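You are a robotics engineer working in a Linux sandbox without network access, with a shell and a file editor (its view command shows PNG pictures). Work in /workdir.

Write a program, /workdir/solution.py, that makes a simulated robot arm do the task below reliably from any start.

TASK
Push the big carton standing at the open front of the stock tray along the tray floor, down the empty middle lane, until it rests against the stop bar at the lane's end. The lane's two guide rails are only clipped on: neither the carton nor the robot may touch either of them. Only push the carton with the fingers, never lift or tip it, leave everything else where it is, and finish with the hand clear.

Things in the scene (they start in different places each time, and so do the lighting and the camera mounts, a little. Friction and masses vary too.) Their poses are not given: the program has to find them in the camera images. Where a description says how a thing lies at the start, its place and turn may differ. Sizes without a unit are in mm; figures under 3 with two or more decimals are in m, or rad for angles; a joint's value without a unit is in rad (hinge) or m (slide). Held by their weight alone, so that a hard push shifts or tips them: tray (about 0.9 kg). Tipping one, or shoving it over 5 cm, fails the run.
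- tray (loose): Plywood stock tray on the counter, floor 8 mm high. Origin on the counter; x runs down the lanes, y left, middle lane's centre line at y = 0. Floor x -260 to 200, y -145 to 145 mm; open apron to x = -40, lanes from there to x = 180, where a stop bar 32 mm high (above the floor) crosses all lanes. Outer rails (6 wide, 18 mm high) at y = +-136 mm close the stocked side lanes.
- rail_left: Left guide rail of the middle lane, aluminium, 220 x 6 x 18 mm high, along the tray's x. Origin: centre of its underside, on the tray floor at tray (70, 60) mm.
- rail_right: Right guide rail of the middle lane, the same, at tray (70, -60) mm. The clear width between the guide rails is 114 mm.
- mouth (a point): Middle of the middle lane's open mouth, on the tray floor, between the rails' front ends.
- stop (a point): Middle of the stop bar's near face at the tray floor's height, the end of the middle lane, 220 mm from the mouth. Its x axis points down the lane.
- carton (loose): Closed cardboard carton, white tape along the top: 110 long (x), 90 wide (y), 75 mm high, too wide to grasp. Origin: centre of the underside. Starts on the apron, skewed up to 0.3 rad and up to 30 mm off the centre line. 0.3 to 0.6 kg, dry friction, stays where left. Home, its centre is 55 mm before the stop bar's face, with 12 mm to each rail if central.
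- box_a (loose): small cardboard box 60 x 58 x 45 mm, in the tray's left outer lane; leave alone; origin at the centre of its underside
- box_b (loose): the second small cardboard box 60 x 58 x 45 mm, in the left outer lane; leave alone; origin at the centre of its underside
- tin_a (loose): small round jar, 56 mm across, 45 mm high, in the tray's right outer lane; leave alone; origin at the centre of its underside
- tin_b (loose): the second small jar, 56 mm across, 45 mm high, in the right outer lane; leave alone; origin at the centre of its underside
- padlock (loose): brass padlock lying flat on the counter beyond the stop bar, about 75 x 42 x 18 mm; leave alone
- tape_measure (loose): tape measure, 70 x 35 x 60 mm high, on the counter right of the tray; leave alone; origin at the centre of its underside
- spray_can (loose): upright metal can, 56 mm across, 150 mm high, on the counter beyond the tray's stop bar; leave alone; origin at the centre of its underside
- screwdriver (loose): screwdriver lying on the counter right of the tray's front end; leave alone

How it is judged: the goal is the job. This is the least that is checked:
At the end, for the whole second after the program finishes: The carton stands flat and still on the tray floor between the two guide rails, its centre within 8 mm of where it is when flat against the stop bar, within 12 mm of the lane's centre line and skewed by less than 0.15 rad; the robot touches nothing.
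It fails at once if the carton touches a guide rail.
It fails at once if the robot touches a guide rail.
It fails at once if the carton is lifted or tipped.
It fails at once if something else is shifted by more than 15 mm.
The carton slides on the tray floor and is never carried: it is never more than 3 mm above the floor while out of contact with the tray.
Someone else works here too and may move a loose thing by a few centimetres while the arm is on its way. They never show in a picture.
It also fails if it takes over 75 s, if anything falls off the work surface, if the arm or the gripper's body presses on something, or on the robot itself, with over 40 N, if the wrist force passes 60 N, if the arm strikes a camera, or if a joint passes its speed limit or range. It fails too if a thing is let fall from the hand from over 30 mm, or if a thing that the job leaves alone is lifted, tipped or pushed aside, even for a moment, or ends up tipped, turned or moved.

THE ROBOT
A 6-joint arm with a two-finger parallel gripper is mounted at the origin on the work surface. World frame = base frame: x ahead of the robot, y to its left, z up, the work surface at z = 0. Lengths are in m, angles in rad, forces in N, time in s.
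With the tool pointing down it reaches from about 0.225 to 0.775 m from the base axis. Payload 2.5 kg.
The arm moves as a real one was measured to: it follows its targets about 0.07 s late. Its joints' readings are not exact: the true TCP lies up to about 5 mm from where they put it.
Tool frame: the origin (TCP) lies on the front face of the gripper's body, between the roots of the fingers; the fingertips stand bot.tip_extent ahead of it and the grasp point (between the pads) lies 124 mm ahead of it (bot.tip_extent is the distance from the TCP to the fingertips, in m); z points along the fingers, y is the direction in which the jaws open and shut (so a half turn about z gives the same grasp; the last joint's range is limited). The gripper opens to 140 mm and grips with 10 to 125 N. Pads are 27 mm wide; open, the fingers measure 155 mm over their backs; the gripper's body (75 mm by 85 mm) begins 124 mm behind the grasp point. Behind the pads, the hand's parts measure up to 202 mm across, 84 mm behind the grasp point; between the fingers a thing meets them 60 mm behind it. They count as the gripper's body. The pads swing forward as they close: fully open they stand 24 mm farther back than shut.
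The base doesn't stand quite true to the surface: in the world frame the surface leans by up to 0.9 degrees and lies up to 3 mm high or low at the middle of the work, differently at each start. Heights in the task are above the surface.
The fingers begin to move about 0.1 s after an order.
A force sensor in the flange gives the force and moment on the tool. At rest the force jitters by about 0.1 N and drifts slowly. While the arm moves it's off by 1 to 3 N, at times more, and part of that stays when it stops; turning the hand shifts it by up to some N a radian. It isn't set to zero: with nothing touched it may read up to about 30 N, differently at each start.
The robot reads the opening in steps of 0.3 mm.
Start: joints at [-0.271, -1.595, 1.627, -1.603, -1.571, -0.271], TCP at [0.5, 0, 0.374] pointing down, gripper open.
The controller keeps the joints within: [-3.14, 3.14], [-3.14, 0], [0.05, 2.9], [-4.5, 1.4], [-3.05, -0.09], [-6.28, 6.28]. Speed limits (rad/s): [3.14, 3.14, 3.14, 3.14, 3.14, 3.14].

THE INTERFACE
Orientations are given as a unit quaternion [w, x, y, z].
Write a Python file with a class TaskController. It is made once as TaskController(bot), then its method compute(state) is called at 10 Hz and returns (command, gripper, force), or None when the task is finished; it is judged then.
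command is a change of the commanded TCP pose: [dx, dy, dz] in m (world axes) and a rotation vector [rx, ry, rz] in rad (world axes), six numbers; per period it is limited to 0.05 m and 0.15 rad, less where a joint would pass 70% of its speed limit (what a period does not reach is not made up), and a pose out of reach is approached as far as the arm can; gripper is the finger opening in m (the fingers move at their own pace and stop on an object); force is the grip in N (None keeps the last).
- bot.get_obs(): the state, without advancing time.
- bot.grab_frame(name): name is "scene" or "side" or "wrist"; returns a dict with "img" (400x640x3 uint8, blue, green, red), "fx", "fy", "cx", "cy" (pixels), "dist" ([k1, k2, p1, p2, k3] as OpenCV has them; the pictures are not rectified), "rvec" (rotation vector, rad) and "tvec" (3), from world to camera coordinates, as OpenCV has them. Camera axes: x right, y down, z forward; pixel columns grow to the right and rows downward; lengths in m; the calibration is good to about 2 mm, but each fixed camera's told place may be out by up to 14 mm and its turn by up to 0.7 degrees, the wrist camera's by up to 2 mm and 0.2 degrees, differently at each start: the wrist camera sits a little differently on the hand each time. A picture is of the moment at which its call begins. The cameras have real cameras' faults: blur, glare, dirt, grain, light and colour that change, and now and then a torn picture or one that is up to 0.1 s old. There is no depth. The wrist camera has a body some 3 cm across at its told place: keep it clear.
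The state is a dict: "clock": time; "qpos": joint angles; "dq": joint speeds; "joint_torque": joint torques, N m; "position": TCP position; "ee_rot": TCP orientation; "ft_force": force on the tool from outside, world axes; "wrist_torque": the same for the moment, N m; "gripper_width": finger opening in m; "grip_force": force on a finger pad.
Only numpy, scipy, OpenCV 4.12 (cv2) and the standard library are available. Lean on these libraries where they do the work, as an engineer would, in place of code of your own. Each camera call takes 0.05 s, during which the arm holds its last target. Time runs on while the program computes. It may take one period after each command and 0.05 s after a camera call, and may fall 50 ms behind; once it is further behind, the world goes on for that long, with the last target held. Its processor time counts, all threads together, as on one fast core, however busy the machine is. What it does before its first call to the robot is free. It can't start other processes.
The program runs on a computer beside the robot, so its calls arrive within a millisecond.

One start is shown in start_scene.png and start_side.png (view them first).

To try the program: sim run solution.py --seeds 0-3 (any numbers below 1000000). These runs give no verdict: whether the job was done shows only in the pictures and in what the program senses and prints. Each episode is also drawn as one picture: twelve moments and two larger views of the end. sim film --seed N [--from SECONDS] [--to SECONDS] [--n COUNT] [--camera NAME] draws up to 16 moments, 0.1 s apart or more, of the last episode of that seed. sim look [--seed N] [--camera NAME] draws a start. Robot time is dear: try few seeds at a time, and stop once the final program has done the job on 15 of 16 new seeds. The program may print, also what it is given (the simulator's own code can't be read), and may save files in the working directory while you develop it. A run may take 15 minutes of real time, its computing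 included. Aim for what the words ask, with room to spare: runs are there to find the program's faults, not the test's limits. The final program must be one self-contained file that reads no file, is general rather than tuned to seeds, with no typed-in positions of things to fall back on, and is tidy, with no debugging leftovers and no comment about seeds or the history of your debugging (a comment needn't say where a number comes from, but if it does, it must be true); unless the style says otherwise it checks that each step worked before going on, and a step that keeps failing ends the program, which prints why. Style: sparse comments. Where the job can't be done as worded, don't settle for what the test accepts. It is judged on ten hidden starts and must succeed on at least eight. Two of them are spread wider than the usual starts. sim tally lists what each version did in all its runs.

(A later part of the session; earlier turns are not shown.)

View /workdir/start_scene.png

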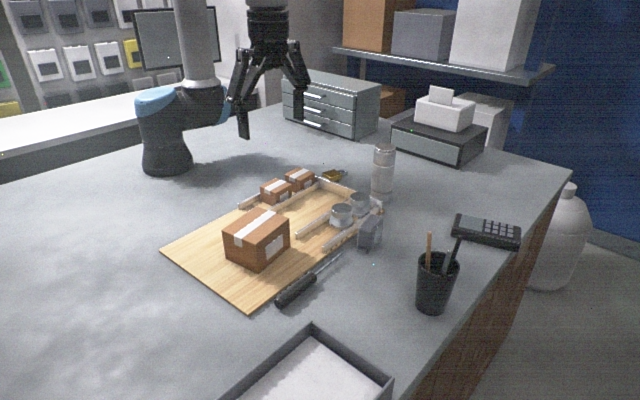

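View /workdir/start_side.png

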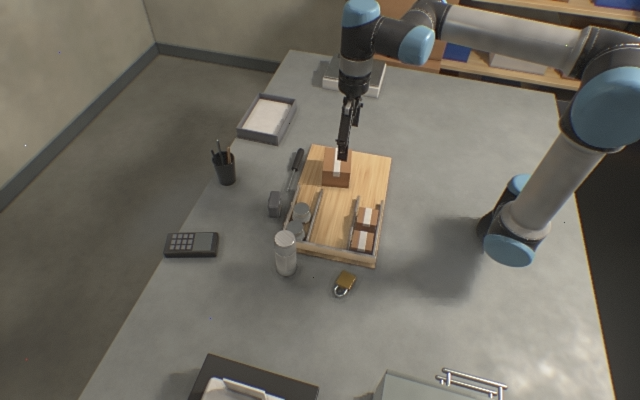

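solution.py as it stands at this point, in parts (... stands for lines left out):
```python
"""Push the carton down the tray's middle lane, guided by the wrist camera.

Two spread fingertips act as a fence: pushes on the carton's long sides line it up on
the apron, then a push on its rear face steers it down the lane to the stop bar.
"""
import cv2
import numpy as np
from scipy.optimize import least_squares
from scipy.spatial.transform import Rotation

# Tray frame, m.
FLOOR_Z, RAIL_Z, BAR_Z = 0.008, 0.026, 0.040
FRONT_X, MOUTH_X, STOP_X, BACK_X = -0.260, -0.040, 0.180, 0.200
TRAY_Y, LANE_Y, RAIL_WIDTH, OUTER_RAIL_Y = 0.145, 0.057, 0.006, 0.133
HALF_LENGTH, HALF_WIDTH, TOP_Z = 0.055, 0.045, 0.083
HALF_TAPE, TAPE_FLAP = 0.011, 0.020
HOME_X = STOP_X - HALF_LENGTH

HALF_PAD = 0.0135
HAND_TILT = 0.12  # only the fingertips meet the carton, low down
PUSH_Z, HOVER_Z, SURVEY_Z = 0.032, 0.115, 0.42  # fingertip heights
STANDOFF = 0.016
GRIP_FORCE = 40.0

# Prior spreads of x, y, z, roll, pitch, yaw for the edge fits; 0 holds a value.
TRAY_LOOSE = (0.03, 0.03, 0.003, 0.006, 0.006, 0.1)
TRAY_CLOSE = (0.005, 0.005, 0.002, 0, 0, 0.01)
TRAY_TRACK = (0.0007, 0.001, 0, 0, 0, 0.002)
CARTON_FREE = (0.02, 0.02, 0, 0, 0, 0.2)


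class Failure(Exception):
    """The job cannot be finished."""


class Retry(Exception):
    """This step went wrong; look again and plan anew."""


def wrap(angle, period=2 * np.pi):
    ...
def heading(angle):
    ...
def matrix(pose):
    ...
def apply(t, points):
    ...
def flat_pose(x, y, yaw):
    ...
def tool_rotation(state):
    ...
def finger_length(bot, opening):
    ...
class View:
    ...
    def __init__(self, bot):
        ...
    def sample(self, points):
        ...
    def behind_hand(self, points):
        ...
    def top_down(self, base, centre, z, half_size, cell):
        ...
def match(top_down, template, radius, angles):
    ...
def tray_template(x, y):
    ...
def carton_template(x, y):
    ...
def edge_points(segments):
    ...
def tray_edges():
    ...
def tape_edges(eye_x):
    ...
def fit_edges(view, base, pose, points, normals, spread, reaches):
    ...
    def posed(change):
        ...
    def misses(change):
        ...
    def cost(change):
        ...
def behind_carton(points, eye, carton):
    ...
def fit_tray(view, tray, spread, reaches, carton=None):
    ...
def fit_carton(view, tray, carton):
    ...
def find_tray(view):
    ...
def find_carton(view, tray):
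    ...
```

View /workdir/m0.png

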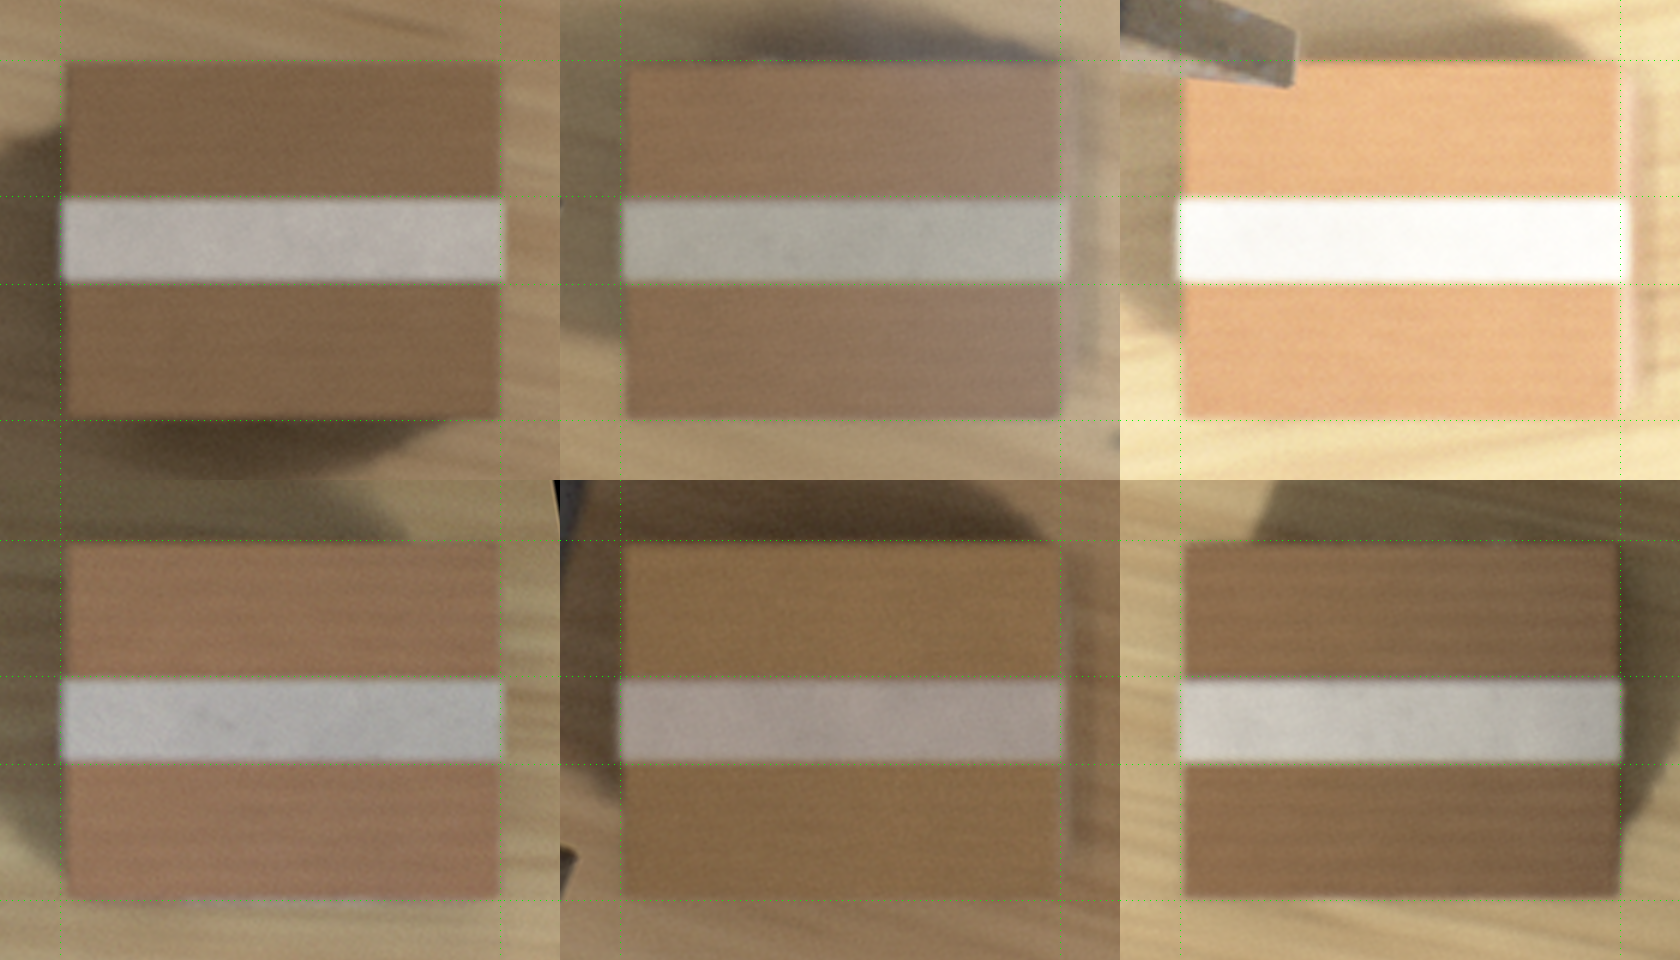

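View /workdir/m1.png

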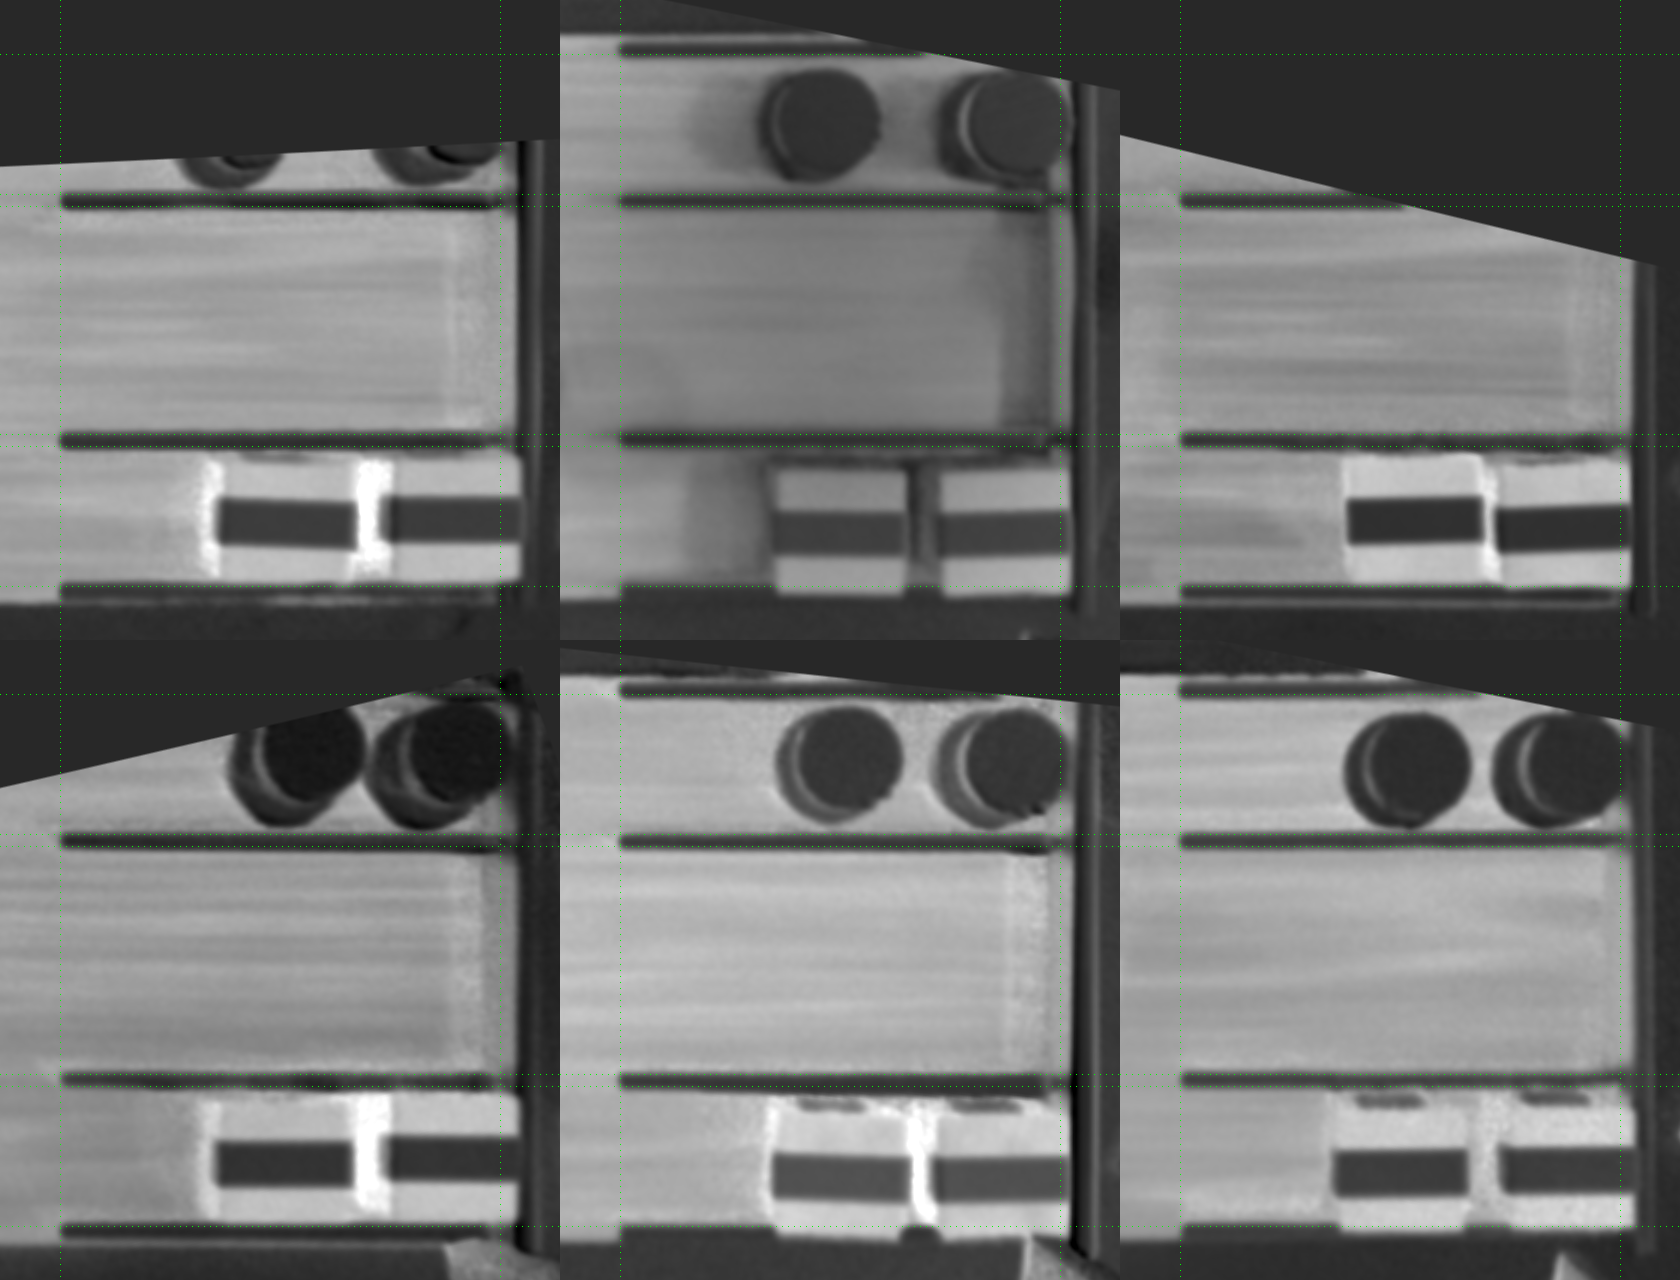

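```bash
cd /workdir; python3 - <<'E'
s=open('solution.py').read()
s=s.replace('''import cv2
import numpy''','''from collections import namedtuple

import cv2
import numpy''').replace("STOP_X, BACK_X = -0.260, -0.040, 0.180, 0.200","STOP_X = -0.260, -0.040, 0.180")
s=s.replace('''GRIP_FORCE = 40.0
''','''GRIP_FORCE = 40.0
TIME_LIMIT = 68.0

# angle: push direction in the tray frame; depth: face to centre; inertia: floor friction's
# resistance to turning, m^2; settle: travel over which skew decays.
Face = namedtuple("Face", "angle depth opening inertia settle")
REAR = Face(0.0, HALF_LENGTH, 0.054, HALF_LENGTH ** 2, 0.02)
LEFT = Face(-np.pi / 2, HALF_WIDTH, 0.074, HALF_WIDTH ** 2, 0.009)
RIGHT = LEFT._replace(angle=np.pi / 2)
OUTLINE = np.array([(x, y) for x in np.linspace(-HALF_LENGTH, HALF_LENGTH, 23)
                    for y in (-HALF_WIDTH, HALF_WIDTH)])
''')
s+='''

def outline(carton):
    c, s = heading(carton[5])
    return carton[:2] + OUTLINE @ np.array([[c, s], [-s, c]])


def room(carton):
    """Distance from the carton's foremost corner to the mouth."""
    return MOUTH_X - outline(carton)[:, 0].max()


def clearance(carton):
    """Distance from the carton to the nearer guide rail."""
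    x, y = outline(carton).T
    return np.hypot(np.maximum(MOUTH_X - x, 0), np.maximum(LANE_Y - np.abs(y), 0)).min()


def steer(face, carton):
    """Sideslip and turn per metre pushed, limited so that both fingertips stay loaded."""
    skew = carton[5]
    slip = np.clip(-carton[1] / 0.025 - skew, -0.3, 0.3) if face is REAR else 0.0
    turn = -skew / face.settle
    lever = abs(face.inertia * turn + face.depth * slip)
    scale = min(1.0, 0.4 * face.opening / max(lever, 1e-9))
    return scale * slip, scale * turn


def forecast(carton):
    """Least rail clearance that a rear push from here would have on entering the lane."""
    carton, least, step = carton.copy(), clearance(carton), 0.004
    for _ in range(int((max(room(carton), 0) + 0.04) / step)):
        slip, turn = steer(REAR, carton)
        carton[:2] += step * (heading(carton[5]) + slip * heading(carton[5] + np.pi / 2))
        carton[5] += step * turn
        least = min(least, clearance(carton))
    return least


def drift(carton):
    """Offset from the centre line that straightening the carton from behind would leave."""
    return carton[1] + REAR.inertia / REAR.depth * carton[5]


def straight(carton):
    return abs(carton[5]) < np.clip(2 * room(carton), 0.03, 0.1)


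def choose_face(carton):
    if room(carton) < 0 or forecast(carton) > 0.0095:
        return REAR
    offset = drift(carton) if straight(carton) else carton[1]
    return LEFT if offset > 0 else RIGHT


class TaskController:
    """The hand's pose is (x, y, z, yaw, tilt), at the middle of the fingertips' leading edges."""

    def __init__(self, bot):
        self.bot = bot
        self.state = bot.get_obs()
        self.tip = np.array([HALF_PAD, 0, finger_length(bot, 0.065)])
        rotation = tool_rotation(self.state)
        forward = rotation.apply([1, 0, 0])
        self.hand = np.array([*(self.state["position"] + rotation.apply(self.tip)),
                              np.arctan2(forward[1], forward[0]), 0.0])
        self.opening = 0.14
        self.tray = None
        self.carton = None
        self.felt_stop = False
        self.steps = self.run()

    def compute(self, state):
        self.state = state
        command = next(self.steps, None)
        return None if command is None else (command, self.opening, GRIP_FORCE)

    def run(self):
        try:
            yield from self.job()
            print("Done: the carton rests against the stop bar.")
        except Failure as why:
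            print(f"Stopped: {why}.")
            yield from self.withdraw()

    def job(self):
        retries, need_survey = 0, True
        while True:
            self.check_time()
            try:
                if need_survey:
                    yield from self.survey(retries)
                    if self.is_home():
                        return
                face = yield from self.place_fingers()
                yield from self.push_down_lane() if face is REAR else self.push_side(face)
                need_survey = face is REAR
            except Retry as why:
                retries, need_survey = retries + 1, True
                if retries > 4:
                    raise Failure(why)
                print(f"Trying again: {why}.")
            yield from self.withdraw()

    def check_time(self):
        if self.state["clock"] > TIME_LIMIT:
            raise Failure("out of time")

    def is_home(self):
        gap = HOME_X - self.carton[0]
        if gap > (0.004 if self.felt_stop else 0.001):
            return False
        if abs(self.carton[1]) > 0.01 or abs(self.carton[5]) > 0.1:
            raise Failure("the carton is at the stop bar but askew")
        return True

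    # Motion

    def tool_pose(self, hand):
        rotation = Rotation.from_euler("ZYX", [hand[3], -hand[4], np.pi])
        return hand[:3] - rotation.apply(self.tip), rotation

    def step_to(self, hand):
        (p0, r0), (p1, r1) = self.tool_pose(self.hand), self.tool_pose(hand)
        self.hand = hand
        yield np.concatenate([p1 - p0, (r1 * r0.inv()).as_rotvec()])

    def wait(self, periods):
        for _ in range(periods):
            yield np.zeros(6)

    def move(self, goal, speed=0.25, force_limit=15.0):
        start, force = self.hand, self.force()
        span = goal - start
        seconds = max(np.linalg.norm(span[:3]) / speed, np.linalg.norm(span[3:]) / 0.85, 0.3)
        for u in np.linspace(0, 1, int(np.ceil(seconds * 10)) + 1)[1:]:
            yield from self.step_to(start + span * u * u * (3 - 2 * u))
            if np.linalg.norm(self.force() - force) > force_limit:
                raise Retry("the hand met something")

    def force(self):
        return np.array(self.state["ft_force"])

    def hand_at(self, xy, z, angle):
        """Hand pose for a fingertip place and a heading in the tray frame."""
        yaw = self.hand[3] + wrap(self.tray[5] + angle - self.hand[3])
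        if abs(yaw) > 4.7:
            yaw = wrap(yaw)
        return np.array([*apply(matrix(self.tray), np.array([*xy, z])), yaw, HAND_TILT])

    def hand_in_tray(self):
        place = apply(np.linalg.inv(matrix(self.tray)), self.hand[:3])
        return place[:2], self.hand[3] - self.tray[5]

    def before(self, face, gap, z):
        angle = self.carton[5] + face.angle
        return self.hand_at(self.carton[:2] - (face.depth + gap) * heading(angle), z, angle)

    def withdraw(self):
        if self.tray is None or self.hand[2] > self.tray[2] + HOVER_Z - 0.01:
            return
        goal = self.hand.copy()
        if goal[2] < self.tray[2] + PUSH_Z + 0.01:
            goal[:2] -= 0.01 * heading(goal[3])
            yield from self.move(goal, 0.03, np.inf)
        goal[2] = self.tray[2] + HOVER_Z
        yield from self.move(goal, 0.12, np.inf)

    # Looking

    def look(self, reading):
        """Run a reading on a fresh picture, allowing for a few bad ones."""
        yield from self.wait(3)
        for _ in range(2):
            try:
                return reading(View(self.bot))
            except Retry:
                yield from self.wait(1)
        return reading(View(self.bot))

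    def survey(self, retries):
        self.opening = 0.14
        if self.tray is None:
            goal = self.hand.copy()
            goal[2:] = SURVEY_Z, goal[3] + (np.pi / 2 if retries else 0), HAND_TILT
            yield from self.move(goal)
            self.tray = yield from self.look(find_tray)
        side = -1 if np.dot(heading(self.tray[5] - np.pi / 2), self.tray[:2]) < 0 else 1
        shift = 0.03 * np.sin(2.0 * retries)
        yield from self.move(self.hand_at((shift - 0.04, side * 0.01), SURVEY_Z, -side * np.pi / 2))
        self.tray = yield from self.look(find_tray)
        self.carton = yield from self.look(lambda view: find_carton(view, self.tray))

    def close_look(self, view):
        tray, count, share = fit_tray(view, self.tray, TRAY_CLOSE, (0.01, 0.004), self.carton)
        if count < 12 or share < 0.5:
            raise Retry("the tray is not where it was")
        self.tray, self.carton = tray, find_carton(view, tray)

    def track(self, moved=(0, 0)):
        """Update both poses, holding still over bad pictures."""
        guess = self.carton + flat_pose(*moved, 0)
        for _ in range(6):
            self.check_time()
            view = View(self.bot)
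            tray, count, share = fit_tray(view, self.tray, TRAY_TRACK, (0.004,), guess)
            carton = fit_carton(view, tray, guess) if count >= 6 and share > 0.35 else None
            if carton is not None:
                self.tray, self.carton = tray, carton
                return
            yield from self.wait(1)
        raise Retry("lost sight of the carton or the tray")

    # Pushing

    def place_fingers(self):
        """Bring the fingertips against the face that needs pushing, and return it."""
        for _ in range(4):
            face = choose_face(self.carton)
            self.opening = face.opening
            yield from self.move(self.before(face, STANDOFF, HOVER_Z))
            yield from self.look(self.close_look)
            if self.in_place(face, 0.008) and (
                    choose_face(self.carton) is face or face is REAR and forecast(self.carton) > 0.008):
                break
        else:
            raise Retry("the carton does not stay put")
        if abs(self.state["gripper_width"] - face.opening) > 0.004:
            yield from self.wait(8)
        for z in (TOP_Z + 0.012, PUSH_Z):
            yield from self.move(self.before(face, STANDOFF, z), 0.06, 7.0)
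            yield from self.wait(2)
            yield from self.track()
            if not self.in_place(face, 0.005):
                raise Retry("the carton moved during the approach")
        yield from self.move(self.before(face, 0.001, PUSH_Z), 0.02)
        return face

    def in_place(self, face, tolerance):
        miss = self.before(face, STANDOFF, PUSH_Z) - self.hand
        return np.linalg.norm(miss[:2]) < tolerance and abs(miss[3]) < 0.06

    def nudge(self, face, distance, idle_force):
        """One steered step of a push, then a look at the result."""
        xy, angle = self.hand_in_tray()
        slip, turn = steer(face, self.carton)
        lead = wrap(angle - face.angle - self.carton[5])
        swing = np.clip(lead + turn * distance, -0.07, 0.07) - lead
        ahead, across = heading(angle), heading(angle + np.pi / 2)
        goal = xy + distance * ahead + (slip * distance - face.depth * swing) * across
        yield from self.step_to(self.hand_at(goal, PUSH_Z, angle + swing))
        if np.linalg.norm(self.force() - idle_force) > 15:
            raise Retry("the carton is hard to push")
        yield from self.track(distance * ahead)
        miss = self.before(face, 0, PUSH_Z) - self.hand
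        if abs(miss[:2] @ heading(self.hand[3] + np.pi / 2)) > 0.01:
            raise Retry("the fingers slid along the carton")
        if clearance(self.carton) < 0.003:
            raise Retry("the carton is too near a rail")

    def push_side(self, face):
        idle_force, sign = self.force(), np.sin(face.angle)
        while sign * self.carton[1] < 0.025:
            left = -sign * drift(self.carton) - 0.001
            if left < 0 and straight(self.carton):
                return
            yield from self.nudge(face, 0.0015 if left < 0.006 else 0.0025, idle_force)

    def push_down_lane(self):
        idle_force, self.felt_stop = self.force(), False
        while self.carton[0] < HOME_X - 0.016:
            lined_up = clearance(self.carton) > 0.009 and abs(drift(self.carton)) < 0.003
            yield from self.nudge(REAR, 0.0045 if lined_up else 0.0025, idle_force)
            if room(self.carton) > 0.003 and forecast(self.carton) < 0.005:
                raise Retry("the carton would not clear the mouth")
        yield from self.wait(2)
        yield from self.track()
        yield from self.creep_to_stop(HOME_X - self.carton[0] + 0.003)

    def creep_to_stop(self, distance):
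        """Advance slowly until the pushing force jumps."""
        step, loads = 0.0005, []
        for _ in range(int(distance / step)):
            xy, angle = self.hand_in_tray()
            yield from self.step_to(self.hand_at(xy + (step, 0), PUSH_Z, angle))
            loads.append(-self.force()[:2] @ heading(self.tray[5]))
            if len(loads) > 6 and loads[-1] > np.median(loads[-12:-2]) + 2.5:
                self.felt_stop = True
                return
'''
open('solution.py','w').write(s)
E
cat > tail.py <<'E'

import pickle,time
np.set_printoptions(precision=4,suppress=True,linewidth=170)
_Base=TaskController
class _Bot:
    def __init__(s,b): s.b=b; s.tip_extent=b.tip_extent; s.frames=[]
    def get_obs(s): s.o=s.b.get_obs(); return s.o
    def grab_frame(s,n):
        f=s.b.grab_frame(n); s.frames.append([f,s.o,None,None]); return f
class TaskController(_Base):
    def __init__(s,bot):
        s.lines=[]; super().__init__(_Bot(bot))
    def note(s,tag,pr=False):
        c=s.carton; xy,a=s.hand_in_tray(); F=s.force()-getattr(s,'f0',0)
        h=heading(s.hand[3]); d=xy-c[:2]; u=heading(c[5]+np.round(wrap(a-c[5])/(np.pi/2))*np.pi/2)
        l=f"{s.state['clock']:5.1f} {tag:6s} c=({c[0]*1e3:6.1f},{c[1]*1e3:5.1f},{c[5]:6.3f}) clr={clearance(c)*1e3:4.1f} hand d={d@u*1e3:5.1f} lat={(u[0]*d[1]-u[1]*d[0])*1e3:4.1f} lead={wrap(a-c[5],np.pi/2):6.3f} F=({F[:2]@h:4.1f},{h[0]*F[1]-h[1]*F[0]:4.1f},{F[2]:4.1f}) tray={s.tray}"
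        s.lines.append(l)
        if pr: print(l)
        s.bot.frames[-1][2:]=s.tray.copy(),c.copy()
    def survey(s,r):
        yield from super().survey(r); s.note('survey',True)
    def close_look(s,v):
        super().close_look(v); s.f0=s.force(); s.note('hover',True)
    def track(s,*a):
        n=len(s.bot.frames); yield from super().track(*a); s.note('trk%d'%(len(s.bot.frames)-n))
        s.miss=getattr(s,'miss',0)+len(s.bot.frames)-n-1
        if room(s.carton)<0.003: s.minc=min(getattr(s,'minc',1),clearance(s.carton))
    def push_side(s,f):
        yield from super().push_side(f); s.note('side',True)
    def creep_to_stop(s,d):
        L=[]
        for c in super().creep_to_stop(d):
            yield c; L.append(round(float(-(s.force()-s.f0)[:2]@heading(s.tray[5])),1))
        print('creep to go %.1f went %.1f'%(d*1e3-3,len(L)*.5),s.felt_stop,L[-12:])
    def run(s):
        yield from super().run()
        print('min clearance',getattr(s,'minc',None),'missed frames',getattr(s,'miss',0))
        n=f"data/run_{time.time():.2f}"; print(n)
        open(n+'.txt','w').write('\n'.join(s.lines)+'\n'); pickle.dump(s.bot.frames,open(n+'.pkl','wb'))
E
cat solution.py tail.py > dev.py; sim run dev.py --seeds 0-1
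```

```text
seed 0: ran (30.62 s, 0.53 s of it while the program computed)
  peaks (forces smoothed over 0.04 s; joint_speed as a share of its limit): {'wrist_N': 8.05, 'joint_speed': 0.43}
  printed:
      2.5 survey c=(-126.9, 26.2, 0.135) clr=38.5 hand d= 27.3 lat=85.7 lead=-0.136 F=( 2.7, 5.0,-7.7) tray=[ 0.5911 -0.0259  0.0034 -0.0007 -0.0022  1.3386]
      4.2 hover  c=(-127.2, 25.8, 0.135) clr=38.8 hand d=-60.8 lat= 1.1 lead= 0.002 F=( 0.0, 0.0, 0.0) tray=[ 0.5906 -0.0268  0.0036 -0.0007 -0.0022  1.337 ]
      9.0 side   c=(-127.1, -0.5, 0.001) clr=34.1 hand d=-43.3 lat= 0.5 lead=-0.000 F=(-2.2,-1.2, 1.9) tray=[ 0.5902 -0.0268  0.0036 -0.0007 -0.0022  1.3365]
     12.3 hover  c=(-129.3, -1.5, 0.002) clr=35.9 hand d=-68.8 lat= 0.1 lead=-0.001 F=( 0.0, 0.0, 0.0) tray=[ 0.5894 -0.0266  0.0059 -0.0007 -0.0022  1.3357]
    creep to go 8.7 went 9.0 True [4.5, 4.6, 4.1, 3.7, 4.3, 3.6, 3.7, 4.3, 4.2, 4.4, 5.0, 7.1]
     29.2 survey c=( 124.4, -0.4,-0.003) clr=11.4 hand d= -9.0 lat=-167.1 lead= 0.000 F=( 6.2, 3.7,-0.4) tray=[ 0.591  -0.0257  0.0035 -0.0005 -0.0017  1.338 ]
    Done: the carton rests against the stop bar.
    min clearance 0.011585983721813485 missed frames 0
    data/run_1799214633.24
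seed 1: ran (25.07 s, 0.57 s of it while the program computed)
  peaks (forces smoothed over 0.04 s; joint_speed as a share of its limit): {'wrist_N': 9.79, 'joint_speed': 0.48}
  printed:
      2.5 survey c=(-145.6, -3.8,-0.059) clr=51.7 hand d=-20.5 lat=105.8 lead= 0.054 F=(-0.5,-3.6,-1.7) tray=[ 0.5645  0.0987  0.0018 -0.0019 -0.0015  1.805 ]
      4.7 hover  c=(-148.1, -5.4,-0.057) clr=54.7 hand d=-65.1 lat=-3.1 lead= 0.001 F=( 0.0,-0.0, 0.0) tray=[ 0.5608  0.0946  0.0048 -0.0019 -0.0015  1.8024]
    creep to go 12.7 went 13.0 True [5.3, 5.1, 5.8, 5.9, 6.0, 5.7, 5.6, 5.8, 6.2, 6.0, 5.9, 8.5]
     23.6 survey c=( 124.3,  0.1,-0.003) clr=11.8 hand d=-11.4 lat=-166.4 lead= 0.000 F=(-0.6,-2.8, 0.6) tray=[ 0.5647  0.0987  0.003  -0.0012 -0.0012  1.803 ]
    Done: the carton rests against the stop bar.
    min clearance 0.011447741639953692 missed frames 0
    data/run_1799214624.76
seed 0 drawn, picture: /workdir/pics/film_8_0.png
seed 1 drawn, picture: /workdir/pics/film_8_1.png
2 run
```

View /workdir/pics/film_8_0.png

```bash
cd /workdir; cat data/run_1799214633.24.txt; cut -c1-110 data/run_1799214624.76.txt | awk 'NR%3==0'
```

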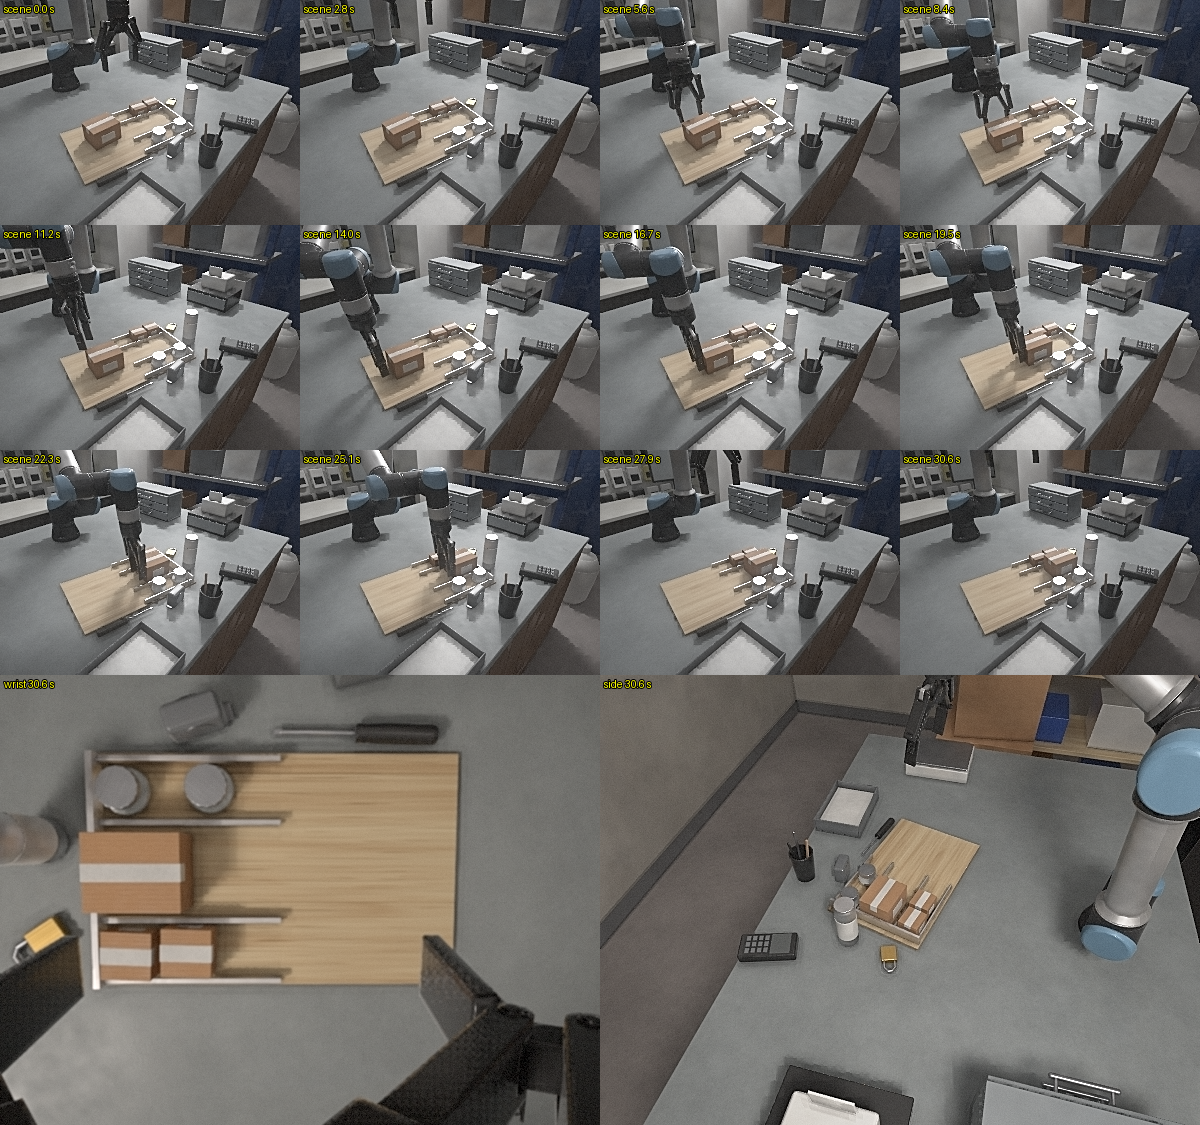

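```text
  2.5 survey c=(-126.9, 26.2, 0.135) clr=38.5 hand d= 27.3 lat=85.7 lead=-0.136 F=( 2.7, 5.0,-7.7) tray=[ 0.5911 -0.0259  0.0034 -0.0007 -0.0022  1.3386]
  4.2 hover  c=(-127.2, 25.8, 0.135) clr=38.8 hand d=-60.8 lat= 1.1 lead= 0.002 F=( 0.0, 0.0, 0.0) tray=[ 0.5906 -0.0268  0.0036 -0.0007 -0.0022  1.337 ]
  4.9 trk1   c=(-127.3, 25.8, 0.134) clr=38.8 hand d=-61.0 lat= 0.1 lead= 0.001 F=( 0.2,-0.7,-0.7) tray=[ 0.5907 -0.0268  0.0036 -0.0007 -0.0022  1.3369]
  6.2 trk1   c=(-127.5, 25.6, 0.133) clr=39.0 hand d=-61.0 lat= 0.2 lead= 0.001 F=( 0.1,-0.1,-0.9) tray=[ 0.5906 -0.0268  0.0036 -0.0007 -0.0022  1.3369]
  7.2 trk1   c=(-127.5, 25.4, 0.129) clr=38.7 hand d=-43.9 lat= 1.4 lead=-0.032 F=(-1.5,-1.0, 0.6) tray=[ 0.5908 -0.0269  0.0036 -0.0007 -0.0022  1.3368]
  7.3 trk1   c=(-127.3, 23.6, 0.094) clr=36.7 hand d=-43.1 lat= 1.5 lead=-0.033 F=(-0.8,-1.5, 0.6) tray=[ 0.5907 -0.0269  0.0036 -0.0007 -0.0022  1.3367]
  7.5 trk1   c=(-127.3, 21.5, 0.056) clr=35.0 hand d=-42.9 lat= 1.2 lead=-0.021 F=(-1.6,-0.3, 1.6) tray=[ 0.5908 -0.0268  0.0036 -0.0007 -0.0022  1.3366]
  7.6 trk1   c=(-127.3, 19.3, 0.031) clr=33.7 hand d=-42.7 lat= 0.9 lead=-0.012 F=(-2.0,-0.5, 1.0) tray=[ 0.5909 -0.0269  0.0036 -0.0007 -0.0022  1.3366]
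  7.8 trk1   c=(-127.3, 16.8, 0.018) clr=33.1 hand d=-42.7 lat= 0.7 lead=-0.007 F=(-2.0, 0.2, 1.3) tray=[ 0.5909 -0.0269  0.0036 -0.0007 -0.0022  1.3366]
  7.9 trk1   c=(-127.2, 14.3, 0.010) clr=32.7 hand d=-42.7 lat= 0.6 lead=-0.004 F=(-2.2,-0.5, 1.6) tray=[ 0.5909 -0.0269  0.0036 -0.0007 -0.0022  1.3366]
  8.1 trk1   c=(-127.2, 11.8, 0.006) clr=32.5 hand d=-42.7 lat= 0.6 lead=-0.002 F=(-2.2,-0.2, 1.8) tray=[ 0.5909 -0.0269  0.0036 -0.0007 -0.0022  1.3366]
  8.2 trk1   c=(-127.2,  9.3, 0.003) clr=32.4 hand d=-42.7 lat= 0.5 lead=-0.001 F=(-2.3,-0.9, 1.9) tray=[ 0.5909 -0.0269  0.0036 -0.0007 -0.0022  1.3366]
  8.4 trk1   c=(-127.2,  6.8, 0.001) clr=32.6 hand d=-42.7 lat= 0.5 lead=-0.001 F=(-2.6,-1.2, 2.2) tray=[ 0.5909 -0.027   0.0036 -0.0007 -0.0022  1.3366]
  8.5 trk1   c=(-127.2,  4.7, 0.001) clr=33.0 hand d=-43.3 lat= 0.5 lead=-0.001 F=(-2.0,-0.6, 1.4) tray=[ 0.5909 -0.0269  0.0036 -0.0007 -0.0022  1.3366]
  8.7 trk1   c=(-127.2,  3.2, 0.001) clr=33.4 hand d=-43.4 lat= 0.5 lead=-0.001 F=(-2.3,-1.0, 1.3) tray=[ 0.5909 -0.0269  0.0036 -0.0007 -0.0022  1.3366]
  8.8 trk1   c=(-127.2,  1.3, 0.001) clr=33.9 hand d=-43.4 lat= 0.5 lead=-0.001 F=(-2.3,-0.6, 1.1) tray=[ 0.5906 -0.0269  0.0036 -0.0007 -0.0022  1.3365]
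  9.0 trk1   c=(-127.1, -0.5, 0.001) clr=34.1 hand d=-43.3 lat= 0.5 lead=-0.000 F=(-2.2,-1.2, 1.9) tray=[ 0.5902 -0.0268  0.0036 -0.0007 -0.0022  1.3365]
  9.0 side   c=(-127.1, -0.5, 0.001) clr=34.1 hand d=-43.3 lat= 0.5 lead=-0.000 F=(-2.2,-1.2, 1.9) tray=[ 0.5902 -0.0268  0.0036 -0.0007 -0.0022  1.3365]
 12.3 hover  c=(-129.3, -1.5, 0.002) clr=35.9 hand d=-68.8 lat= 0.1 lead=-0.001 F=( 0.0, 0.0, 0.0) tray=[ 0.5894 -0.0266  0.0059 -0.0007 -0.0022  1.3357]
 12.9 trk1   c=(-129.5, -1.5, 0.003) clr=35.9 hand d=-70.9 lat= 0.1 lead=-0.001 F=(-0.1,-0.5, 0.5) tray=[ 0.5894 -0.0266  0.0059 -0.0007 -0.0022  1.3358]
 14.3 trk1   c=(-129.3, -1.6, 0.003) clr=35.8 hand d=-71.1 lat= 0.0 lead= 0.001 F=( 0.2, 0.3, 0.5) tray=[ 0.5894 -0.0266  0.0059 -0.0007 -0.0022  1.3358]
 15.2 trk1   c=(-129.0, -1.7, 0.003) clr=35.5 hand d=-51.8 lat= 0.4 lead=-0.001 F=(-0.3,-0.3, 0.1) tray=[ 0.5894 -0.0266  0.0059 -0.0007 -0.0022  1.3359]
 15.4 trk1   c=(-125.4, -1.3, 0.003) clr=32.1 hand d=-51.0 lat= 0.5 lead=-0.002 F=(-3.6,-0.5, 0.1) tray=[ 0.5895 -0.0267  0.0059 -0.0007 -0.0022  1.336 ]
 15.5 trk1   c=(-120.9, -1.0, 0.002) clr=28.1 hand d=-50.9 lat= 0.5 lead=-0.002 F=(-3.7, 0.1,-0.0) tray=[ 0.5895 -0.0267  0.0059 -0.0007 -0.0022  1.336 ]
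 15.7 trk1   c=(-116.4, -0.8, 0.002) clr=24.1 hand d=-50.9 lat= 0.4 lead=-0.002 F=(-2.7,-1.1,-0.0) tray=[ 0.5895 -0.0267  0.0059 -0.0007 -0.0022  1.3361]
 15.8 trk1   c=(-111.9, -0.6, 0.002) clr=20.4 hand d=-50.9 lat= 0.4 lead=-0.002 F=(-2.6, 0.0, 0.5) tray=[ 0.5896 -0.0267  0.0059 -0.0007 -0.0022  1.3361]
 16.0 trk1   c=(-107.4, -0.4, 0.001) clr=17.0 hand d=-50.9 lat= 0.4 lead=-0.002 F=(-2.7, 0.6, 1.1) tray=[ 0.5896 -0.0267  0.0059 -0.0007 -0.0022  1.3361]
 16.1 trk1   c=(-103.0, -0.3, 0.001) clr=14.1 hand d=-50.8 lat= 0.4 lead=-0.002 F=(-2.9,-0.2, 0.9) tray=[ 0.5896 -0.0267  0.0059 -0.0007 -0.0022  1.3361]
 16.3 trk1   c=( -98.5, -0.2, 0.001) clr=12.3 hand d=-50.8 lat= 0.4 lead=-0.002 F=(-3.8,-0.2, 1.5) tray=[ 0.5897 -0.0267  0.0059 -0.0007 -0.0022  1.3361]
 16.4 trk1   c=( -94.0, -0.2, 0.000) clr=11.8 hand d=-50.7 lat= 0.4 lead=-0.002 F=(-4.1, 0.6, 1.4) tray=[ 0.5897 -0.0268  0.0059 -0.0007 -0.0022  1.3361]
 16.6 trk1   c=( -89.6, -0.1, 0.000) clr=11.9 hand d=-50.7 lat= 0.4 lead=-0.002 F=(-3.5, 0.2, 1.3) tray=[ 0.5897 -0.0268  0.0059 -0.0007 -0.0022  1.3361]
 16.7 trk1   c=( -84.6, -0.1, 0.001) clr=11.9 hand d=-50.7 lat= 0.4 lead=-0.002 F=(-3.0, 0.3, 1.8) tray=[ 0.5896 -0.0272  0.0059 -0.0007 -0.0022  1.336 ]
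 16.9 trk1   c=( -79.8, -0.1, 0.000) clr=11.9 hand d=-50.6 lat= 0.4 lead=-0.002 F=(-4.0,-1.3, 2.4) tray=[ 0.5896 -0.0276  0.0059 -0.0007 -0.0022  1.3359]
 17.0 trk1   c=( -75.1, -0.1, 0.000) clr=11.9 hand d=-50.6 lat= 0.4 lead=-0.002 F=(-4.4,-0.1, 3.5) tray=[ 0.5896 -0.0278  0.0059 -0.0007 -0.0022  1.3358]
 17.2 trk1   c=( -70.8, -0.1, 0.000) clr=11.9 hand d=-50.5 lat= 0.5 lead=-0.002 F=(-3.9,-0.2, 2.6) tray=[ 0.5896 -0.0277  0.0059 -0.0007 -0.0022  1.3358]
 17.3 trk1   c=( -66.4, -0.1, 0.000) clr=11.9 hand d=-50.5 lat= 0.5 lead=-0.002 F=(-4.6,-0.2, 2.3) tray=[ 0.5896 -0.0276  0.0059 -0.0007 -0.0022  1.3359]
 17.5 trk1   c=( -62.0, -0.1,-0.000) clr=11.9 hand d=-50.4 lat= 0.5 lead=-0.002 F=(-4.9,-0.2, 2.2) tray=[ 0.5896 -0.0276  0.0059 -0.0007 -0.0022  1.3359]
 17.6 trk1   c=( -57.5, -0.0, 0.000) clr=12.0 hand d=-50.4 lat= 0.5 lead=-0.002 F=(-4.0,-0.1, 1.9) tray=[ 0.5897 -0.0277  0.0059 -0.0007 -0.0022  1.3359]
 17.8 trk1   c=( -53.0, -0.0, 0.000) clr=12.0 hand d=-50.4 lat= 0.5 lead=-0.002 F=(-4.2, 0.4, 3.9) tray=[ 0.5897 -0.0277  0.0059 -0.0007 -0.0022  1.3359]
 17.9 trk1   c=( -48.5, -0.1, 0.000) clr=11.9 hand d=-50.3 lat= 0.5 lead=-0.002 F=(-3.7, 0.0, 4.2) tray=[ 0.5897 -0.0277  0.0059 -0.0007 -0.0022  1.3359]
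 18.1 trk1   c=( -44.1, -0.0,-0.000) clr=11.9 hand d=-50.3 lat= 0.5 lead=-0.002 F=(-4.5, 0.2, 4.7) tray=[ 0.5897 -0.0277  0.0059 -0.0007 -0.0022  1.3359]
 18.2 trk1   c=( -39.5, -0.0,-0.000) clr=12.0 hand d=-50.3 lat= 0.5 lead=-0.002 F=(-5.5, 0.9, 3.2) tray=[ 0.5897 -0.0278  0.0059 -0.0007 -0.0022  1.3359]
 18.4 trk1   c=( -35.0,  0.1,-0.000) clr=11.9 hand d=-50.3 lat= 0.5 lead=-0.002 F=(-4.6,-0.4, 4.5) tray=[ 0.5898 -0.0278  0.0059 -0.0007 -0.0022  1.3359]
 18.5 trk1   c=( -30.3,  0.1,-0.000) clr=11.9 hand d=-50.3 lat= 0.5 lead=-0.002 F=(-4.4, 0.1, 4.9) tray=[ 0.5898 -0.028   0.0059 -0.0007 -0.0022  1.3359]
 18.7 trk1   c=( -25.8,  0.2, 0.000) clr=11.8 hand d=-50.3 lat= 0.5 lead=-0.002 F=(-4.2, 0.5, 3.6) tray=[ 0.5899 -0.028   0.0059 -0.0007 -0.0022  1.3358]
 18.8 trk1   c=( -21.2,  0.2, 0.000) clr=11.8 hand d=-50.3 lat= 0.5 lead=-0.002 F=(-3.9, 0.7, 3.5) tray=[ 0.5899 -0.0281  0.0059 -0.0007 -0.0022  1.3358]
 19.0 trk1   c=( -16.8,  0.3, 0.000) clr=11.7 hand d=-50.3 lat= 0.5 lead=-0.002 F=(-5.3,-0.4, 3.4) tray=[ 0.59   -0.0281  0.0059 -0.0007 -0.0022  1.3358]
 19.1 trk1   c=( -12.3,  0.2, 0.000) clr=11.8 hand d=-50.3 lat= 0.5 lead=-0.002 F=(-4.9, 0.1, 4.1) tray=[ 0.59   -0.028   0.0059 -0.0007 -0.0022  1.3357]
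 19.3 trk1   c=(  -7.8,  0.3, 0.000) clr=11.7 hand d=-50.3 lat= 0.5 lead=-0.002 F=(-4.5, 0.6, 3.6) tray=[ 0.5901 -0.0281  0.0059 -0.0007 -0.0022  1.3357]
 19.4 trk1   c=(  -3.4,  0.3,-0.000) clr=11.7 hand d=-50.3 lat= 0.5 lead=-0.002 F=(-4.3, 0.4, 3.3) tray=[ 0.5902 -0.028   0.0059 -0.0007 -0.0022  1.3357]
 19.6 trk1   c=(   1.0,  0.2,-0.000) clr=11.8 hand d=-50.3 lat= 0.5 lead=-0.002 F=(-3.4,-0.2, 3.9) tray=[ 0.5902 -0.0279  0.0059 -0.0007 -0.0022  1.3356]
 19.7 trk1   c=(   5.6,  0.3, 0.000) clr=11.6 hand d=-50.3 lat= 0.5 lead=-0.002 F=(-4.3, 0.6, 4.4) tray=[ 0.5904 -0.028   0.0059 -0.0007 -0.0022  1.3355]
 19.9 trk1   c=(  10.1,  0.2, 0.000) clr=11.7 hand d=-50.3 lat= 0.5 lead=-0.002 F=(-4.8, 0.6, 3.7) tray=[ 0.5903 -0.028   0.0059 -0.0007 -0.0022  1.3355]
 20.0 trk1   c=(  14.6,  0.3, 0.000) clr=11.7 hand d=-50.2 lat= 0.5 lead=-0.002 F=(-4.3, 0.6, 4.1) tray=[ 0.5904 -0.0281  0.0059 -0.0007 -0.0022  1.3354]
 20.2 trk1   c=(  19.0,  0.2, 0.000) clr=11.7 hand d=-50.2 lat= 0.5 lead=-0.002 F=(-4.3,-0.0, 4.5) tray=[ 0.5904 -0.0281  0.0059 -0.0007 -0.0022  1.3354]
 20.3 trk1   c=(  23.6,  0.3, 0.000) clr=11.6 hand d=-50.2 lat= 0.5 lead=-0.002 F=(-5.0,-0.2, 3.8) tray=[ 0.5905 -0.0281  0.0059 -0.0007 -0.0022  1.3353]
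 20.5 trk1   c=(  28.1,  0.3, 0.000) clr=11.7 hand d=-50.2 lat= 0.4 lead=-0.002 F=(-4.7, 0.1, 3.7) tray=[ 0.5905 -0.0281  0.0059 -0.0007 -0.0022  1.3353]
 20.6 trk1   c=(  32.5,  0.2, 0.000) clr=11.8 hand d=-50.2 lat= 0.5 lead=-0.002 F=(-4.9,-0.9, 3.5) tray=[ 0.5905 -0.0281  0.0059 -0.0007 -0.0022  1.3353]
 20.8 trk1   c=(  37.1,  0.4, 0.000) clr=11.6 hand d=-50.2 lat= 0.4 lead=-0.002 F=(-4.6, 0.1, 4.2) tray=[ 0.5907 -0.0282  0.0059 -0.0007 -0.0022  1.3351]
 20.9 trk1   c=(  41.5,  0.3, 0.000) clr=11.7 hand d=-50.1 lat= 0.4 lead=-0.002 F=(-5.2, 0.6, 3.6) tray=[ 0.5907 -0.0282  0.0059 -0.0007 -0.0022  1.3351]
 21.1 trk1   c=(  46.0,  0.3, 0.000) clr=11.7 hand d=-50.1 lat= 0.4 lead=-0.002 F=(-4.4,-0.6, 3.9) tray=[ 0.5907 -0.0282  0.0059 -0.0007 -0.0022  1.3351]
 21.2 trk1   c=(  50.5,  0.3,-0.001) clr=11.7 hand d=-50.1 lat= 0.4 lead=-0.001 F=(-4.4,-0.5, 4.8) tray=[ 0.5908 -0.0283  0.0059 -0.0007 -0.0022  1.335 ]
 21.4 trk1   c=(  55.0,  0.3, 0.000) clr=11.7 hand d=-50.0 lat= 0.4 lead=-0.002 F=(-4.1, 0.5, 4.2) tray=[ 0.5909 -0.0283  0.0059 -0.0007 -0.0022  1.335 ]
 21.5 trk1   c=(  59.4,  0.4, 0.000) clr=11.6 hand d=-49.9 lat= 0.4 lead=-0.002 F=(-4.0, 0.8, 4.0) tray=[ 0.591  -0.0283  0.0059 -0.0007 -0.0022  1.3349]
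 21.7 trk1   c=(  63.9,  0.3, 0.000) clr=11.7 hand d=-50.0 lat= 0.4 lead=-0.002 F=(-4.2, 0.5, 4.1) tray=[ 0.591  -0.0284  0.0059 -0.0007 -0.0022  1.3349]
 21.8 trk1   c=(  68.4,  0.3, 0.001) clr=11.7 hand d=-49.9 lat= 0.4 lead=-0.002 F=(-3.6,-0.6, 4.7) tray=[ 0.5911 -0.0284  0.0059 -0.0007 -0.0022  1.3348]
 22.0 trk1   c=(  72.8,  0.3, 0.000) clr=11.7 hand d=-49.8 lat= 0.4 lead=-0.002 F=(-4.6, 0.3, 4.9) tray=[ 0.5911 -0.0284  0.0059 -0.0007 -0.0022  1.3348]
 22.1 trk1   c=(  77.3,  0.2, 0.000) clr=11.8 hand d=-49.8 lat= 0.4 lead=-0.002 F=(-4.1,-0.3, 3.9) tray=[ 0.5911 -0.0284  0.0059 -0.0007 -0.0022  1.3349]
 22.3 trk1   c=(  81.8,  0.2, 0.000) clr=11.8 hand d=-49.8 lat= 0.4 lead=-0.002 F=(-4.0, 0.3, 3.9) tray=[ 0.5911 -0.0284  0.0059 -0.0007 -0.0022  1.3349]
 22.4 trk1   c=(  86.4,  0.3, 0.000) clr=11.7 hand d=-49.8 lat= 0.4 lead=-0.002 F=(-3.8, 0.3, 3.9) tray=[ 0.5912 -0.0285  0.0059 -0.0007 -0.0022  1.3349]
 22.6 trk1   c=(  90.8,  0.3,-0.000) clr=11.7 hand d=-49.8 lat= 0.4 lead=-0.002 F=(-4.6, 0.6, 4.6) tray=[ 0.5913 -0.0285  0.0059 -0.0007 -0.0022  1.3348]
 22.7 trk1   c=(  95.4,  0.2, 0.000) clr=11.8 hand d=-49.8 lat= 0.4 lead=-0.002 F=(-4.6, 0.0, 4.4) tray=[ 0.5913 -0.0285  0.0059 -0.0007 -0.0022  1.3349]
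 22.9 trk1   c=(  99.9,  0.4, 0.000) clr=11.6 hand d=-49.8 lat= 0.4 lead=-0.002 F=(-3.0,-0.2, 4.4) tray=[ 0.5915 -0.0286  0.0059 -0.0007 -0.0022  1.3347]
 23.0 trk1   c=( 104.4,  0.2, 0.000) clr=11.8 hand d=-49.8 lat= 0.4 lead=-0.002 F=(-5.4, 0.2, 4.5) tray=[ 0.5914 -0.0285  0.0059 -0.0007 -0.0022  1.3348]
 23.2 trk1   c=( 108.9,  0.2, 0.000) clr=11.8 hand d=-49.8 lat= 0.4 lead=-0.002 F=(-4.6, 1.4, 3.6) tray=[ 0.5914 -0.0285  0.0059 -0.0007 -0.0022  1.3348]
 23.3 trk1   c=( 113.5,  0.3, 0.000) clr=11.6 hand d=-49.9 lat= 0.4 lead=-0.002 F=(-4.0,-0.1, 4.1) tray=[ 0.5915 -0.0286  0.0059 -0.0007 -0.0022  1.3346]
 23.6 trk1   c=( 116.3,  0.3, 0.000) clr=11.7 hand d=-52.7 lat= 0.4 lead=-0.002 F=(-3.5,-0.0, 3.9) tray=[ 0.5915 -0.0286  0.0059 -0.0007 -0.0022  1.3347]
 29.2 survey c=( 124.4, -0.4,-0.003) clr=11.4 hand d= -9.0 lat=-167.1 lead= 0.000 F=( 6.2, 3.7,-0.4) tray=[ 0.591  -0.0257  0.0035 -0.0005 -0.0017  1.338 ]
  5.3 trk1   c=(-148.2, -5.4,-0.057) clr=54.7 hand d=-71.0 lat=-0.0 lead=-0.001 F=( 1.1,-0.6, 0.9) tray=[ 0.56
  7.8 trk1   c=(-146.3, -5.6,-0.051) clr=53.1 hand d=-52.6 lat= 0.6 lead= 0.007 F=(-2.5,-0.8, 0.5) tray=[ 0.56
  8.2 trk1   c=(-138.7, -3.9,-0.033) clr=45.6 hand d=-52.6 lat= 0.6 lead= 0.005 F=(-1.5,-0.8,-0.4) tray=[ 0.56
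  8.7 trk1   c=(-131.2, -2.6,-0.020) clr=38.1 hand d=-52.6 lat= 0.5 lead= 0.003 F=(-2.2,-0.2,-0.5) tray=[ 0.56
  9.1 trk1   c=(-123.1, -1.6,-0.012) clr=30.3 hand d=-51.1 lat= 0.5 lead= 0.003 F=(-2.6,-0.4, 0.6) tray=[ 0.56
  9.6 trk1   c=(-109.6, -0.6,-0.005) clr=18.6 hand d=-51.1 lat= 0.4 lead= 0.001 F=(-1.9,-0.5, 0.8) tray=[ 0.56
 10.0 trk1   c=( -96.2, -0.1,-0.001) clr=11.9 hand d=-51.1 lat= 0.4 lead= 0.000 F=(-3.3,-0.8, 0.6) tray=[ 0.56
 10.5 trk1   c=( -82.4,  0.0,-0.000) clr=12.0 hand d=-51.1 lat= 0.3 lead=-0.000 F=(-2.9,-1.1, 0.8) tray=[ 0.56
 10.9 trk1   c=( -69.2,  0.2,-0.000) clr=11.8 hand d=-51.1 lat= 0.3 lead=-0.000 F=(-2.3,-0.8, 1.1) tray=[ 0.56
 11.4 trk1   c=( -56.0,  0.2, 0.000) clr=11.8 hand d=-51.0 lat= 0.3 lead=-0.001 F=(-3.5,-0.9, 0.5) tray=[ 0.56
 11.8 trk1   c=( -42.5,  0.2, 0.000) clr=11.8 hand d=-51.0 lat= 0.4 lead=-0.000 F=(-3.9, 0.2, 1.8) tray=[ 0.56
 12.3 trk1   c=( -29.0,  0.4, 0.000) clr=11.6 hand d=-50.9 lat= 0.4 lead=-0.001 F=(-3.3,-0.4, 2.1) tray=[ 0.56
 12.7 trk1   c=( -15.6,  0.5, 0.000) clr=11.5 hand d=-50.9 lat= 0.3 lead=-0.001 F=(-3.5, 0.6, 2.9) tray=[ 0.56
 13.2 trk1   c=(  -2.3,  0.4, 0.000) clr=11.6 hand d=-50.9 lat= 0.4 lead=-0.001 F=(-3.3, 0.4, 2.2) tray=[ 0.56
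 13.6 trk1   c=(  11.1,  0.3,-0.000) clr=11.7 hand d=-50.8 lat= 0.4 lead=-0.001 F=(-3.8,-0.6, 1.6) tray=[ 0.56
 14.1 trk1   c=(  24.5,  0.3, 0.000) clr=11.7 hand d=-50.7 lat= 0.4 lead=-0.001 F=(-3.5,-0.5, 2.9) tray=[ 0.56
 14.5 trk1   c=(  37.9,  0.4, 0.000) clr=11.6 hand d=-50.7 lat= 0.5 lead=-0.001 F=(-3.3,-0.4, 2.7) tray=[ 0.56
 15.0 trk1   c=(  51.2,  0.4,-0.000) clr=11.6 hand d=-50.6 lat= 0.5 lead=-0.000 F=(-4.5,-0.1, 3.8) tray=[ 0.56
 15.4 trk1   c=(  64.6,  0.3, 0.000) clr=11.7 hand d=-50.5 lat= 0.5 lead=-0.001 F=(-5.0,-0.6, 4.3) tray=[ 0.56
 15.9 trk1   c=(  78.0,  0.2, 0.000) clr=11.7 hand d=-50.4 lat= 0.6 lead=-0.001 F=(-4.6, 0.4, 3.3) tray=[ 0.56
 16.3 trk1   c=(  91.4,  0.2, 0.000) clr=11.8 hand d=-50.4 lat= 0.6 lead=-0.001 F=(-5.0, 0.1, 4.9) tray=[ 0.56
 16.8 trk1   c=( 104.8,  0.1,-0.000) clr=11.9 hand d=-50.3 lat= 0.7 lead=-0.000 F=(-5.4, 0.1, 4.9) tray=[ 0.56
 23.6 survey c=( 124.3,  0.1,-0.003) clr=11.8 hand d=-11.4 lat=-166.4 lead= 0.000 F=(-0.6,-2.8, 0.6) tray=[ 0.
```

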